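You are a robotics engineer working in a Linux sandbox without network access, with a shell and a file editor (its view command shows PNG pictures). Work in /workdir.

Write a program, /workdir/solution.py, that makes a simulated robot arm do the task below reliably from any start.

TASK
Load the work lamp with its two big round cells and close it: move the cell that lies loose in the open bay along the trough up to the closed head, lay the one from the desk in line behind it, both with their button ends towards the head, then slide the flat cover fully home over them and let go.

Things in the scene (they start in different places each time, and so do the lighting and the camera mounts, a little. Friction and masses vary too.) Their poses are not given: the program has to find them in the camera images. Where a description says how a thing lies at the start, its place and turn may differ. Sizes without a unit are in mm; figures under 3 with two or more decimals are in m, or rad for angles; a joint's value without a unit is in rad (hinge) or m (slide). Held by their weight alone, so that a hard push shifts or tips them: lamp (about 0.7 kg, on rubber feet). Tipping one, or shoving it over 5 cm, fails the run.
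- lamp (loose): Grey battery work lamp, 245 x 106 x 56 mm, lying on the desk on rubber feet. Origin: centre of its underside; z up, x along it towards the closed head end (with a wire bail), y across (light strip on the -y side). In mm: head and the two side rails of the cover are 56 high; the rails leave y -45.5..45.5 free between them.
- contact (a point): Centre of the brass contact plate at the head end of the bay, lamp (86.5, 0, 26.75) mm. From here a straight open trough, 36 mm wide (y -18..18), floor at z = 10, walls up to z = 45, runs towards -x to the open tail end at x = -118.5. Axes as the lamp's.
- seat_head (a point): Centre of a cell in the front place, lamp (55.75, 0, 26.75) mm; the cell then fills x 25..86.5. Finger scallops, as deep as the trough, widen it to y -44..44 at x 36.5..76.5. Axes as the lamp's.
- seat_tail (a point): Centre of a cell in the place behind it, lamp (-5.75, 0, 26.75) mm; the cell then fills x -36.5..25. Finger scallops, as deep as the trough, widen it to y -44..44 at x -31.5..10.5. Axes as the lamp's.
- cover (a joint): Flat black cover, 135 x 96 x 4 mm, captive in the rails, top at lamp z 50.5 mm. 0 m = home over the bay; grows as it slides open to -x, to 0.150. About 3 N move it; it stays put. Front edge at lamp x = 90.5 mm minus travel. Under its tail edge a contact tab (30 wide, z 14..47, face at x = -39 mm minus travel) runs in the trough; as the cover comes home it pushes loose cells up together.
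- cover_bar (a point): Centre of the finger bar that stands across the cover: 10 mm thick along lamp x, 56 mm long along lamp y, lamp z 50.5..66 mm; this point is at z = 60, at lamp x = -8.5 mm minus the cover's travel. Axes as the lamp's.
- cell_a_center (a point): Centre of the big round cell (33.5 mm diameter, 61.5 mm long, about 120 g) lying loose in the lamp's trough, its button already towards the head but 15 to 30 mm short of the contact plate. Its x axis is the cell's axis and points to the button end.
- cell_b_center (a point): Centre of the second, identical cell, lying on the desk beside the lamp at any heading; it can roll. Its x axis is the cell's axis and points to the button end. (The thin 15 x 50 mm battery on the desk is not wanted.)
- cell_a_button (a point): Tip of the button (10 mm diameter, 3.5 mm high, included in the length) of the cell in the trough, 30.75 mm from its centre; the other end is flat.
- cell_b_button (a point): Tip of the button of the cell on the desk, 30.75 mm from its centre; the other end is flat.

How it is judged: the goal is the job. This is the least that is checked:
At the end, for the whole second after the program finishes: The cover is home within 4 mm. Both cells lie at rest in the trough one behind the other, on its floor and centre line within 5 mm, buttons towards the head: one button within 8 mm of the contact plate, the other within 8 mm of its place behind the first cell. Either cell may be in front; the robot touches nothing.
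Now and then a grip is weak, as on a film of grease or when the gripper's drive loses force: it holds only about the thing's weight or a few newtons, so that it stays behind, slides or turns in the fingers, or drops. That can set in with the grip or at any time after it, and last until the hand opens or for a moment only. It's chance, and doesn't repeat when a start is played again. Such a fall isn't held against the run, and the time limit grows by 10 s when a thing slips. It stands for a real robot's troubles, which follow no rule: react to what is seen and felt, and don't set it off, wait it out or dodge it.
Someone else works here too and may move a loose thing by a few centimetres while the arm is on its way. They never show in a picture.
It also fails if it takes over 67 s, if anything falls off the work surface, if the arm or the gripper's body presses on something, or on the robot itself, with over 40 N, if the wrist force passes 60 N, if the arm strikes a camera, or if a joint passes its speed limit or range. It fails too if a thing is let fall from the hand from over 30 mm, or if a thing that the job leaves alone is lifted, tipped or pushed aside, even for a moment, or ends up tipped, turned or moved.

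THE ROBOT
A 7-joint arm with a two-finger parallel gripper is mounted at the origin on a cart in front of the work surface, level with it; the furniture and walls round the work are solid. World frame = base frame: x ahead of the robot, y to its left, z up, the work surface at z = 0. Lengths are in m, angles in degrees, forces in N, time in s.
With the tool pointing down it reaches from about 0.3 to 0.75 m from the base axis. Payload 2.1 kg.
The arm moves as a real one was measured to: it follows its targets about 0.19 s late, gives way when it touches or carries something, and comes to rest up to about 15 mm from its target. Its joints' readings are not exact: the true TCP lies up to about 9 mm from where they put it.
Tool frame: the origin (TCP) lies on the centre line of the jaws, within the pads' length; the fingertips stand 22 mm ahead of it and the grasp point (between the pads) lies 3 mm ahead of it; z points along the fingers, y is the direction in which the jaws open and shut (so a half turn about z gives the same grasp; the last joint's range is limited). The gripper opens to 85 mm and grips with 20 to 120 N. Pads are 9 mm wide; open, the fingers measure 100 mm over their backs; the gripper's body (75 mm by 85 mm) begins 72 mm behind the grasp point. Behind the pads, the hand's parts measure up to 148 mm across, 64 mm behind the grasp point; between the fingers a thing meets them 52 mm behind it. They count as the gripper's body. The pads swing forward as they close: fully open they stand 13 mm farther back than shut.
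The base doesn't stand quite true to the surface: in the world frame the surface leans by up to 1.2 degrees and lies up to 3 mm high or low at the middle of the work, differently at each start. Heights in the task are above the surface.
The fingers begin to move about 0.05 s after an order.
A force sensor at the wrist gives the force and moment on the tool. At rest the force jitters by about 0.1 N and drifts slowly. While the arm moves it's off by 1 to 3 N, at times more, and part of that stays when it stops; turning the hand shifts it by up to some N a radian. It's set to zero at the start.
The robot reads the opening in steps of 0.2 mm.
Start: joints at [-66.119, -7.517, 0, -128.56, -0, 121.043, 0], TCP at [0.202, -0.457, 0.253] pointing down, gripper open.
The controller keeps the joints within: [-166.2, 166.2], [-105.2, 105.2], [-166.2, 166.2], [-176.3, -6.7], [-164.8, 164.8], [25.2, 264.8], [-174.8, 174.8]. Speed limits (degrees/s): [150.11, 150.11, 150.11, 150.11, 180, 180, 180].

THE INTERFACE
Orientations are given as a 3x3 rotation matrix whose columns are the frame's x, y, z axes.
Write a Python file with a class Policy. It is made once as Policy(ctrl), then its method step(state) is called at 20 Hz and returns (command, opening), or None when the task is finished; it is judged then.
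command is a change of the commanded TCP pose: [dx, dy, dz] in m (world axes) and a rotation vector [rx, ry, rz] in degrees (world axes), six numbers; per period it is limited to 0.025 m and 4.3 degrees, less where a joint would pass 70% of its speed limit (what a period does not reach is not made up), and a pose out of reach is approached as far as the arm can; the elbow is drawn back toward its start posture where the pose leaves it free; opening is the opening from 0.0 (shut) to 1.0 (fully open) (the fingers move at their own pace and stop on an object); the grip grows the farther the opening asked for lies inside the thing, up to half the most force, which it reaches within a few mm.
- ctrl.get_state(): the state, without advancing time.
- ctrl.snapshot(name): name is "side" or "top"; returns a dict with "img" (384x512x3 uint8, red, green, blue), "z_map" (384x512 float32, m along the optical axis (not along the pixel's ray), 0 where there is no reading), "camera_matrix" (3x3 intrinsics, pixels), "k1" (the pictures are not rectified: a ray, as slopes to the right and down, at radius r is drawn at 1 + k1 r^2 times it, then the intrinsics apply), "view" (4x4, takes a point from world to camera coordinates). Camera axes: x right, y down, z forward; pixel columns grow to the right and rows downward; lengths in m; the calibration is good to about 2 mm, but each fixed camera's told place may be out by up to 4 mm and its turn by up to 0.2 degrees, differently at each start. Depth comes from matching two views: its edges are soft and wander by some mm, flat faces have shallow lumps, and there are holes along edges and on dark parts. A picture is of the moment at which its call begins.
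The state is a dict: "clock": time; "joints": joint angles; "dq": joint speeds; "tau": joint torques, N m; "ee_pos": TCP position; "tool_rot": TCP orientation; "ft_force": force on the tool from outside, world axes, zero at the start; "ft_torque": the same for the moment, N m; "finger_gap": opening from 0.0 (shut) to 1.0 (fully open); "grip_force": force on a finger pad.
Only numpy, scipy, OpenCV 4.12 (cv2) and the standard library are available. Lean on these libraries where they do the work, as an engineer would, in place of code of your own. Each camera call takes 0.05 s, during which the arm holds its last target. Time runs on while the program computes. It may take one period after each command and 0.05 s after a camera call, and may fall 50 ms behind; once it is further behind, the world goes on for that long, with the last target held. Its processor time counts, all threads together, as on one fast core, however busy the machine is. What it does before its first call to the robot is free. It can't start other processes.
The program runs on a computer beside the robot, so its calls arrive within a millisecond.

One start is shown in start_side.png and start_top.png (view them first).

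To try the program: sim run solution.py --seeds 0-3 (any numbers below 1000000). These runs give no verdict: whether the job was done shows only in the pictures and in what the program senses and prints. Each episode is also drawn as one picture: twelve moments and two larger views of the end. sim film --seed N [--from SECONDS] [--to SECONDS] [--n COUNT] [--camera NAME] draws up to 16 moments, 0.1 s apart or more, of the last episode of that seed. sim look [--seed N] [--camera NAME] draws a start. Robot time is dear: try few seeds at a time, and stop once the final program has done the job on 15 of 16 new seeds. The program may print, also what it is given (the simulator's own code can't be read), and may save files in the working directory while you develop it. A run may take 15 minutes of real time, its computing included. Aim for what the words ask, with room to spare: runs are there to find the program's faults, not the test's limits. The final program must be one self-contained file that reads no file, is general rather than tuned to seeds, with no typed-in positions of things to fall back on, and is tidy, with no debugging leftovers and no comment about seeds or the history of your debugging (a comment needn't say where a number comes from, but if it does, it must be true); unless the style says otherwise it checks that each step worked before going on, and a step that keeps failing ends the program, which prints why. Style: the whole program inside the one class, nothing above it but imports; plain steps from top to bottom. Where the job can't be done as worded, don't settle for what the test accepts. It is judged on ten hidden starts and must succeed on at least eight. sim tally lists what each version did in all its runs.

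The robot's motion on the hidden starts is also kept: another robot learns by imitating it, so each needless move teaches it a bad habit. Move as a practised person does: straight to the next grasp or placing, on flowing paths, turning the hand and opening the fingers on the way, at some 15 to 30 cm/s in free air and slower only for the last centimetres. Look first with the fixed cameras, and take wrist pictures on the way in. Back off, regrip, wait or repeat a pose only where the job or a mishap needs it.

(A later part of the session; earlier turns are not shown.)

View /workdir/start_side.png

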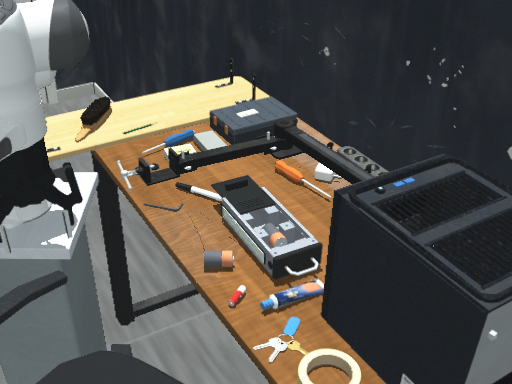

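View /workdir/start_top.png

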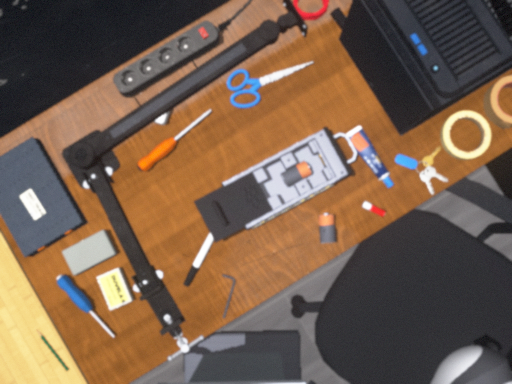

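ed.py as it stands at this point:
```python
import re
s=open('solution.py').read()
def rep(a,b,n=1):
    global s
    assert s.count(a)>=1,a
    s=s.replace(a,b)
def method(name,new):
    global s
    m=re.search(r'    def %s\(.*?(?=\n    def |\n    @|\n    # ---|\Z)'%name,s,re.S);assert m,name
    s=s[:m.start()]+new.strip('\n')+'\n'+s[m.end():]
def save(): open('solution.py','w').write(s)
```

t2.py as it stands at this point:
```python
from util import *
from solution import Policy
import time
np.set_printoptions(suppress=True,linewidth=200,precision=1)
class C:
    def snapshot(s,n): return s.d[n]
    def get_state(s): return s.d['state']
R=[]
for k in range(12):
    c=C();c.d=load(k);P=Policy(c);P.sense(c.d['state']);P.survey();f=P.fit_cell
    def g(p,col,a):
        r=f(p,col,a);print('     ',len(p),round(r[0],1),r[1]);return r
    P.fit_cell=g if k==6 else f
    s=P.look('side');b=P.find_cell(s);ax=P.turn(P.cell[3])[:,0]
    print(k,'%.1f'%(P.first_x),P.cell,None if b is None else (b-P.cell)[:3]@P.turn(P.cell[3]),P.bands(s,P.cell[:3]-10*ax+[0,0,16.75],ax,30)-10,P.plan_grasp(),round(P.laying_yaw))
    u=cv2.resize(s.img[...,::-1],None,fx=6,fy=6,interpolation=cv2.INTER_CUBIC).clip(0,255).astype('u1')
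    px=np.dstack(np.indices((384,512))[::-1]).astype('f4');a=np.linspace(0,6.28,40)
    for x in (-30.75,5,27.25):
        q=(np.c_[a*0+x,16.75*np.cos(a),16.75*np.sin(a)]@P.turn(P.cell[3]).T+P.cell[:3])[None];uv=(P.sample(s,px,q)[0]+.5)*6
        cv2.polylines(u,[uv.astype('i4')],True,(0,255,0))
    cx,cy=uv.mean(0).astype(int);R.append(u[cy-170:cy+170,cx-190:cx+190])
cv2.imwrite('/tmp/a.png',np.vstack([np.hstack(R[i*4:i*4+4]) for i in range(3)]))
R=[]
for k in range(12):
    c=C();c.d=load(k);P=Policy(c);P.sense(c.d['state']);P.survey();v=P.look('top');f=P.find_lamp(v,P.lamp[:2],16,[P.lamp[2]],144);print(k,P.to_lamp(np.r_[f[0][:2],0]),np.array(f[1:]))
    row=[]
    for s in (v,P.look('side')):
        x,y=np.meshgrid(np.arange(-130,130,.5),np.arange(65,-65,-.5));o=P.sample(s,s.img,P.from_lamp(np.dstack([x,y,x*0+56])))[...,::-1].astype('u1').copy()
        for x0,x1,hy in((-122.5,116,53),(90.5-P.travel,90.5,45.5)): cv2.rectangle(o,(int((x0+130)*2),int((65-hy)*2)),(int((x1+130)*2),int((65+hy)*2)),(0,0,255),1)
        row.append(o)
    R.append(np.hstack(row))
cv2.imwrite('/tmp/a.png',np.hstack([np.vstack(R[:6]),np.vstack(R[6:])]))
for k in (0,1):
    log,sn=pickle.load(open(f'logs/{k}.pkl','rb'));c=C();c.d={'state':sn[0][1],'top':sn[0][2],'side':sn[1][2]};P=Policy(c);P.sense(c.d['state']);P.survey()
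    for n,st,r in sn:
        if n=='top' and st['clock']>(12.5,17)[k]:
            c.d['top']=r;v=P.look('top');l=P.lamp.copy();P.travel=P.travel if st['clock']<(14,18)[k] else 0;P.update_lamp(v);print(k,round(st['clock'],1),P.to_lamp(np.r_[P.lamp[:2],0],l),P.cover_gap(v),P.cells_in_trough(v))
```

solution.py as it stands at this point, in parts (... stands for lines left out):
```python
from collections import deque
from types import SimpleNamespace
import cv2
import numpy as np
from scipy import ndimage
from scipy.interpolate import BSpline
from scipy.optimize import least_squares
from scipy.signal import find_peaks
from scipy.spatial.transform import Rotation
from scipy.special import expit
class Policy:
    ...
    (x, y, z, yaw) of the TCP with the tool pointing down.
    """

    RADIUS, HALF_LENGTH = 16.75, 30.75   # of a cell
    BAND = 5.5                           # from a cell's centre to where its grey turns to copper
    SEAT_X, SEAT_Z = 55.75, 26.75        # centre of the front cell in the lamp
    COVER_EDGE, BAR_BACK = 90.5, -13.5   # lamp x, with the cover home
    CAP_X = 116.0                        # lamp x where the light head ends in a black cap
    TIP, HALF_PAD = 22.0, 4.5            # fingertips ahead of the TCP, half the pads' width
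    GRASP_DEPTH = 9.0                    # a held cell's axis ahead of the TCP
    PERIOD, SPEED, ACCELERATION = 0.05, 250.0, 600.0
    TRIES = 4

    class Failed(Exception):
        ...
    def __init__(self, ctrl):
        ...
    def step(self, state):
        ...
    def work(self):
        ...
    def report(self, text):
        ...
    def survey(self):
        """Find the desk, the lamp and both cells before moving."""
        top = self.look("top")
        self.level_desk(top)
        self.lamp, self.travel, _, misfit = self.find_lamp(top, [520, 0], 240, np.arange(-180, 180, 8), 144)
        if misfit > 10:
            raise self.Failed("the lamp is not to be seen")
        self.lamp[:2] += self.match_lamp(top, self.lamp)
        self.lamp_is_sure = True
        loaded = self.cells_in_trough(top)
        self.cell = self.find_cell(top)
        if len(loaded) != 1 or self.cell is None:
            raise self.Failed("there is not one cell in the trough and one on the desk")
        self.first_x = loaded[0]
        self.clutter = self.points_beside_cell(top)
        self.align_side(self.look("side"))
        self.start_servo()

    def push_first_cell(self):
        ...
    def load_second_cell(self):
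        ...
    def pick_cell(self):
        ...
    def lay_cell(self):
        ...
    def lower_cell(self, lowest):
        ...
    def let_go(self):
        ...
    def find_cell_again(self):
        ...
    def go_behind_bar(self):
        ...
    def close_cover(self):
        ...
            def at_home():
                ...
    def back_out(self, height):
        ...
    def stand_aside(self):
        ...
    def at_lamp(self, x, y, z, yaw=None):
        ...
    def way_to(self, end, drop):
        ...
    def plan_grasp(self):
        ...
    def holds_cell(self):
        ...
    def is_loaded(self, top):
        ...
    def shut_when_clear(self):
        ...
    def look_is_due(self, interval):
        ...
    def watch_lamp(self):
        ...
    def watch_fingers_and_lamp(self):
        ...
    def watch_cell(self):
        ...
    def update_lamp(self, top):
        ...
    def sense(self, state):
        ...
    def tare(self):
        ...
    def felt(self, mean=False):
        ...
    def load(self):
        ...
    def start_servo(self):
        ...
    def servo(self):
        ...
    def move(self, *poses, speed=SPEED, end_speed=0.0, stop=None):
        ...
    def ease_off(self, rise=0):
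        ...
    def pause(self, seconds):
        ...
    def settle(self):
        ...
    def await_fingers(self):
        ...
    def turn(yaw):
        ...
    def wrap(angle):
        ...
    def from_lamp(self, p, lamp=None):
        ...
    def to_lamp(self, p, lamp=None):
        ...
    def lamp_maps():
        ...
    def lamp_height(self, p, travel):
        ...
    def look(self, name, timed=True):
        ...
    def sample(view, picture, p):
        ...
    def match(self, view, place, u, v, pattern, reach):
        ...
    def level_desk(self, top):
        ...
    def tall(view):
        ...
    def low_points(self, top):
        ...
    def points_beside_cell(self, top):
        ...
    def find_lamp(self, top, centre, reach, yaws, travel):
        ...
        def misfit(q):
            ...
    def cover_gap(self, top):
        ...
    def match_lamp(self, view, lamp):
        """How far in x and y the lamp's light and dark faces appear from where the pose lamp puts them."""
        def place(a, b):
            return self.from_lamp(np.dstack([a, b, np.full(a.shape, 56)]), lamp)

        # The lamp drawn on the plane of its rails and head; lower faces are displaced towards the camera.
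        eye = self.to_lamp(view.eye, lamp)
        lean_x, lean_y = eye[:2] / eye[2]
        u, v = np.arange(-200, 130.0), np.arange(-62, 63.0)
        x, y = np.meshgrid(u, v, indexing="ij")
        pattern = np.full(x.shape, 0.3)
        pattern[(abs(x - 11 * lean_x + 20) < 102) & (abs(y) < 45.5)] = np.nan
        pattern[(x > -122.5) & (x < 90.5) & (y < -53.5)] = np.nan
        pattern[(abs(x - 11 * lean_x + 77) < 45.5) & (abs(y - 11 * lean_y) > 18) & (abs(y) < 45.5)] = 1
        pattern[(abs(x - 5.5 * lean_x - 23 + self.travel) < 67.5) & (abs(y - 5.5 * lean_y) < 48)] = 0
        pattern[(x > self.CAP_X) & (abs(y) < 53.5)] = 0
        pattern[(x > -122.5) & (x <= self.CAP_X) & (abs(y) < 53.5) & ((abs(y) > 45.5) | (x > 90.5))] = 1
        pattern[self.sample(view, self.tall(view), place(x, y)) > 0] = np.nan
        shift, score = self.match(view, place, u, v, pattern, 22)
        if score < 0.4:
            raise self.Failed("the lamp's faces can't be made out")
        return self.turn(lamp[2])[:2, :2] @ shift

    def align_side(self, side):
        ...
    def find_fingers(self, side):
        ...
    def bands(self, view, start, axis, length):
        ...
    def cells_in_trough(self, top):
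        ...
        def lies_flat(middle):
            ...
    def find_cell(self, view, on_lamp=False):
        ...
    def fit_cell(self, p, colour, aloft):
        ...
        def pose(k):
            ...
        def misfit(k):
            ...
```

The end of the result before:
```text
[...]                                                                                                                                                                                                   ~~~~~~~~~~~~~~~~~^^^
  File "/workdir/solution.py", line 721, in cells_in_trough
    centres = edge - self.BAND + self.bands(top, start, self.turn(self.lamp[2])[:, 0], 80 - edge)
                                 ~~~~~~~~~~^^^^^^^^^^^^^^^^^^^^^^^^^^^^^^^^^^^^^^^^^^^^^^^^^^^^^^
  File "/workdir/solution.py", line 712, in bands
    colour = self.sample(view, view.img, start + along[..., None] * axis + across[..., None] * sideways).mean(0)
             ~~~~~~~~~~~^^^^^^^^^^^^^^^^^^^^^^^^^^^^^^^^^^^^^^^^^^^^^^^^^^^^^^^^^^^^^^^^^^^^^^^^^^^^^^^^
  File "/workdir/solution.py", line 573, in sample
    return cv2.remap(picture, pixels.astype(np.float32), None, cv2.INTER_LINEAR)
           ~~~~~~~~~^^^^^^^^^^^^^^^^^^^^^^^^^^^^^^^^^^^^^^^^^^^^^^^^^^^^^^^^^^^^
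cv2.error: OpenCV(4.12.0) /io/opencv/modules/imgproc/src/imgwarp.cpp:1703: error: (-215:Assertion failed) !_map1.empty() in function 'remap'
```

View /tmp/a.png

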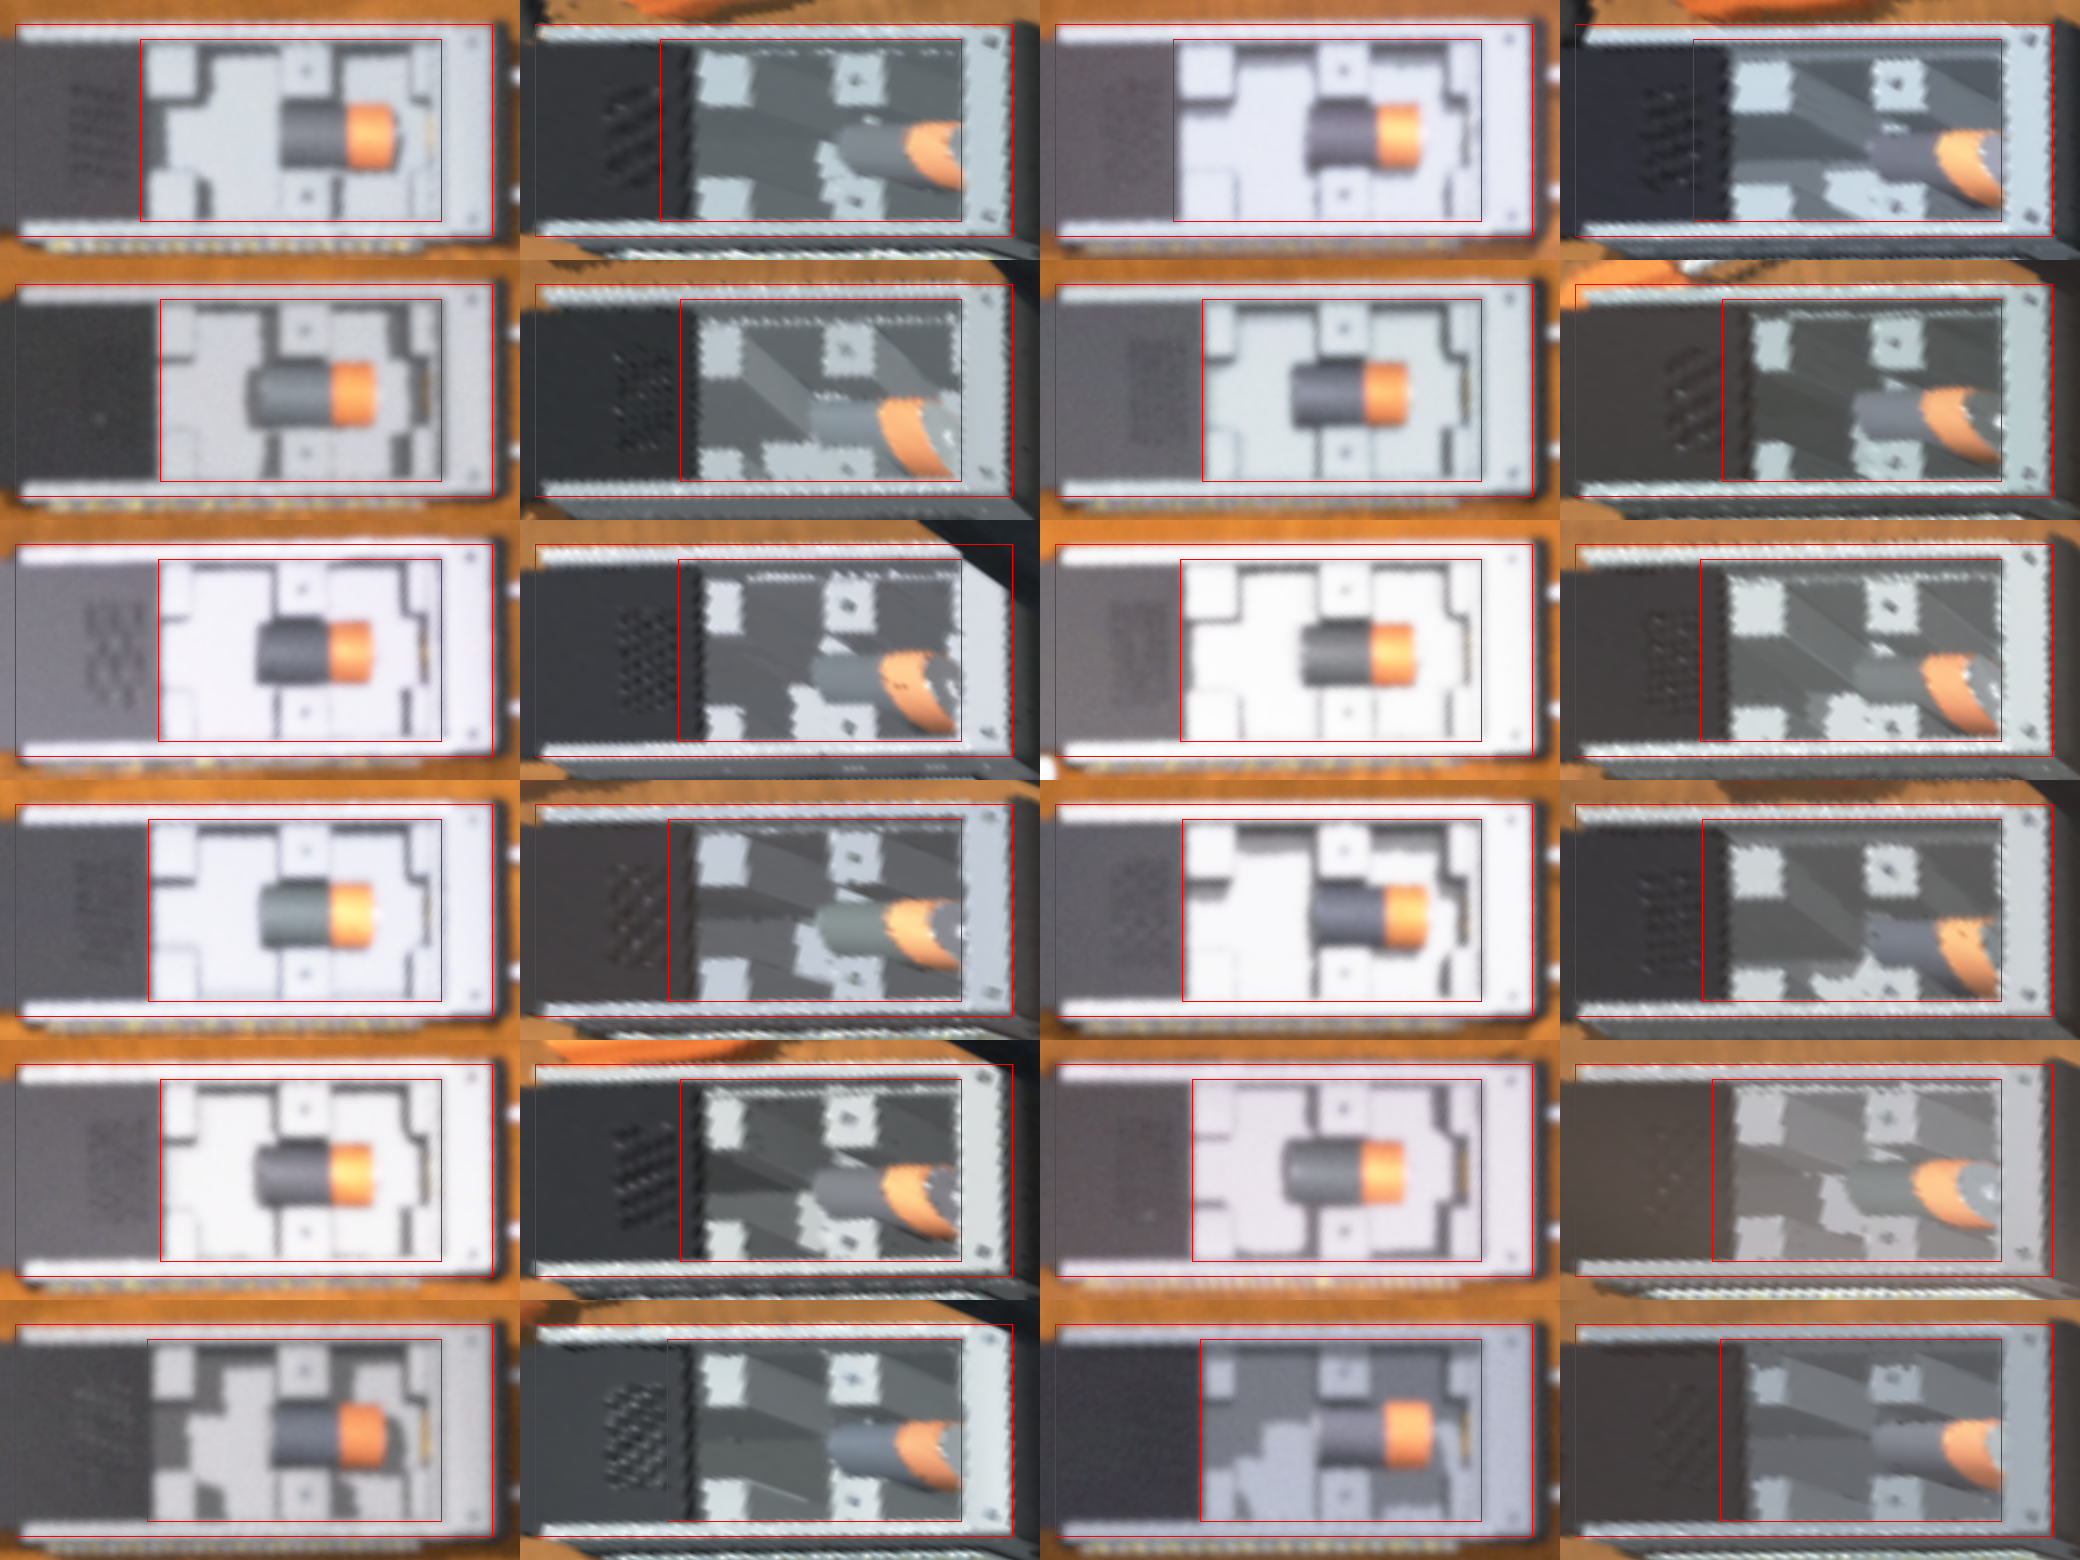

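```bash
cd /workdir; cat > e2.py <<'E'
from ed import *
method('cover_gap','''
    def cover_travel(self, top):
        """The cover's travel: roughly from depth, then closely from where its dark plate ends."""
        rough = self.find_lamp(top, self.lamp[:2], 16, [self.lamp[2]], self.travel)[1]
        x, y = np.meshgrid(np.arange(-90, 140, 0.25), np.r_[-40:-22, 23:41])
        light = self.sample(top, top.img, self.from_lamp(np.dstack([x, y, np.full(x.shape, 52)]))).mean((0, 2))
        slope = ndimage.gaussian_filter1d(light, 5, order=1)
        front, tail, cap = (x[0, np.argmax(sign * slope * (abs(x[0] - at) < 9))] for at, sign in
                            ((self.COVER_EDGE - rough, 1), (self.COVER_EDGE - 135 - rough, -1), (self.CAP_X, -1)))
        if rough > 10:
            return self.COVER_EDGE - front
        return self.COVER_EDGE - (front + tail + 135) / 2 + cap - self.CAP_X
''')
rep("cover_gap","cover_travel")
rep("CAP_X = 116.0","CAP_X = 116.5")
rep("""        self.lamp[:2] += self.match_lamp(top, self.lamp)
""","""        self.lamp[:2] += self.match_lamp(top, self.lamp)
        self.travel = self.cover_travel(top)
""")
rep("pattern[(x > -122.5) & (x <= self.CAP_X)","pattern[(x > -118.5) & (x <= self.CAP_X)")
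rep("abs(x - 11 * lean_x + 77) < 45.5","abs(x - 11 * lean_x + 75) < 43.5")
rep("pattern[(x > self.CAP_X) & (abs(y) < 53.5)]","pattern[(x > self.CAP_X) & (x < 123) & (abs(y) < 53.5)]")
save()
E
python3 e2.py; wc -l solution.py; sed -i 's/P.cover_gap(v),P.cells_in_trough(v)/P.cover_travel(v)/; s/print(k,P.to_lamp(np.r_\[f\[0\]\[:2\],0\]),/print(k,P.to_lamp(np.r_[f[0][:2],0]),round(P.travel,1),/' t2.py; OMP_NUM_THREADS=1 python3 t2.py | cut -c1-70 | tail -n +17;  cat solution.py devtail.py > dev.py; sim run dev.py --seeds 2-5
```

```text
777 solution.py
1 [0.9 1.  0. ] 141.8 [140.1   0.9   4.6]
2 [2.4 1.9 0. ] 139.8 [141.4   0.9   4.7]
3 [2. 2. 0.] 144.8 [146.2   0.9   4.4]
4 [1.2 2.3 0. ] 138.8 [139.6   0.9   4.7]
5 [1.4 1.1 0. ] 143.5 [146.4   0.9   4.4]
6 [2. 2. 0.] 149.8 [153.6   0.9   4.8]
7 [1.8 0.6 0. ] 137.8 [139.3   0.9   5.1]
8 [2.9 1.  0. ] 147.8 [150.1   0.9   4.7]
9 [1.1 2.  0. ] 147.2 [149.2   0.9   4.8]
10 [1.  1.1 0. ] 144.5 [144.5   0.9   4.4]
11 [2.1 0.9 0. ] 138.8 [141.5   0.9   4.8]
0 13.1 [0. 0. 0.] 141.0
  0.0 s  the lamp is seen 5 mm from where it was
0 17.7 [5.1 1.2 0. ] -0.375
0 18.8 [0. 0. 0.] -4.25
0 21.4 [0. 0. 0.] 0.125
0 22.4 [0. 0. 0.] -1.25
  0.0 s  the lamp is seen 3 mm from where it was
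0 25.2 [3.  1.1 0. ] 0.125
0 26.2 [0. 0. 0.] 0.125
0 28.9 [0. 0. 0.] 0.25
1 17.6 [0. 0. 0.] 147.5
1 22.3 [0. 0. 0.] -0.25
  0.0 s  the lamp is seen 13 mm from where it was
1 23.3 [7.9 6.2 0. ] -12.375
1 23.8 [0. 0. 0.] -10.5
1 24.2 [0. 0. 0.] -11.25
  0.0 s  the lamp is seen 6 mm from where it was
1 27.1 [ 3.3 -1.   0. ] -0.125
1 28.2 [0. 0. 0.] -5.375
  0.0 s  the lamp is seen 3 mm from where it was
1 31.1 [2.  0.6 0. ] 0.0
1 32.2 [0. 0. 0.] -6.25
  0.0 s  the lamp is seen 3 mm from where it was
1 35.1 [3.  0.9 0. ] 0.0
seed 2: ran (29.97 s, 0.37 s of it while the program computed)
  peaks (forces smoothed over 0.04 s; joint_speed as a share of its limit): {'wrist_N': 13.55, 'joint_speed': 0.36}
  printed:
       fingers 2.6 [2.  2.6 2.7] [ 22. -96. 148.]
       fingers 2.9 [1.6 3.3 3.2] [ -8. -32. 124.]
      4.8 s  first cell pushed up to the head (-4.8 mm from where it was expected)
     10.6 s  second cell set down (+1.9 mm from the expected height)
     12.3 s  both cells lie in the trough
     15.0 s  cover pushed (+2.2 mm from where it should stop)
     16.6 s  cover seen 3.4 mm open
     18.9 s  cover pushed (+2.6 mm from where it should stop)
     20.5 s  cover seen 3.2 mm open
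     22.8 s  cover pushed (+3.5 mm from where it should stop)
     24.4 s  cover seen 3.1 mm open
     26.9 s  cover pushed (+3.9 mm from where it should stop)
     28.5 s  cover seen 3.2 mm open
    Stopped at 28.5 s: the cover won't go home
    log 4 lamp [ 621.6 -107.8  -75.6] travel 144 A 35.0 cell [ 490. -166.   17. -100.] hs [ 1.4 -2.1  6.1]
seed 3: ran (21.7 s, 0.45 s of it while the program computed)
  peaks (forces smoothed over 0.04 s; joint_speed as a share of its limit): {'wrist_N': 10.88, 'joint_speed': 0.35}
  printed:
       fingers 2.6 [-0.  -0.1 -1.4] [ -6. -97. 149.]
       fingers 2.9 [-0.9 -0.1 -0.7] [-23. -20. 116.]
      4.9 s  first cell pushed up to the head (-1.8 mm from where it was expected)
     11.1 s  second cell set down (-0.0 mm from the expected height)
     12.8 s  both cells lie in the trough
     13.5 s  cover pushed (-146.3 mm from where it should stop)
     15.0 s  cover seen 137.0 mm open
     18.6 s  cover pushed (+1.3 mm from where it should stop)
     20.2 s  cover seen -0.1 mm open
     20.2 s  both cells are in and the cover is home
    log 2 lamp [ 617.9 -127.   -63.3] travel 140 A 29.8 cell [ 466. -158.   17.  -89.] hs [-0.6 -2.2  0.3]
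seed 4: ran (28.1 s, 0.35 s of it while the program computed)
  peaks (forces smoothed over 0.04 s; joint_speed as a share of its limit): {'wrist_N': 13.86, 'joint_speed': 0.35}
  printed:
       fingers 2.6 [-4.3  1.2  0.9] [ 23. -93. 145.]
       fingers 2.9 [-5.2  2.1  0.7] [-12. -34. 123.]
      5.0 s  first cell pushed up to the head (-3.2 mm from where it was expected)
     10.7 s  second cell set down (+2.3 mm from the expected height)
     12.4 s  both cells lie in the trough
     15.0 s  cover pushed (-8.0 mm from where it should stop)
     16.6 s  cover seen 3.6 mm open
     18.8 s  cover pushed (+2.6 mm from where it should stop)
     20.5 s  cover seen 3.6 mm open
     21.9 s  cover pushed (-14.4 mm from where it should stop)
     23.6 s  cover seen 3.8 mm open
     25.0 s  cover pushed (-12.2 mm from where it should stop)
     26.7 s  cover seen 3.8 mm open
    Stopped at 26.7 s: the cover won't go home
    log 3 lamp [605.1 -82.3 -76.1] travel 145 A 29.8 cell [ 480. -124.   17. -101.] hs [-5.  -1.7  2.9]
seed 5: stopped at 48.09 s: the program stopped with an error, or used up its computing time (48.09 s, 0.29 s of it while the program computed)
  peaks (forces smoothed over 0.04 s; joint_speed as a share of its limit): {'wrist_N': 17.12, 'joint_speed': 0.3}
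  printed:
    Traceback (most recent call last):
      File "/workdir/dev.py", line 797, in step
        _pk.dump((s.log,s.ctrl.sn),open(f'/workdir/logs/{k}.pkl','wb'))
        ~~~~~~~~^^^^^^^^^^^^^^^^^^^^^^^^^^^^^^^^^^^^^^^^^^^^^^^^^^^^^^^
    OSError: [Errno 27] File too large
       fingers 2.9 [-3.1  4.  -0. ] [ 13. -82. 142.]
       fingers 3.2 [-3.7  1.9  1.6] [-17. -24. 117.]
      5.0 s  first cell pushed up to the head (-6.9 mm from where it was expected)
     11.5 s  the cell does not go into the trough; putting it back for a new grip
     20.7 s  the cell does not go into the trough; putting it back for a new grip
     28.8 s  the fingers met something on the way down to the cell
     31.7 s  the lamp is seen 6 mm from where it was
     35.3 s  the cell does not go into the trough; putting it back for a new grip
     40.8 s  the lamp is seen 7 mm from where it was
     44.2 s  the cell does not go into the trough; putting it back for a new grip
    Stopped at 48.0 s: the second cell could not be laid in the trough
    log 5 lamp [622.8 -20.5 -70.9] travel 139 A 29.2 cell [ 581. -135.   17.  -92.] hs [-3.9 -4.5  5.1]
seed 2 drawn, picture: /workdir/pics/film_19_2.png
seed 3 drawn, picture: /workdir/pics/film_19_3.png
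seed 4 drawn, picture: /workdir/pics/film_19_4.png
seed 5 drawn, picture: /workdir/pics/film_19_5.png
4 run
```

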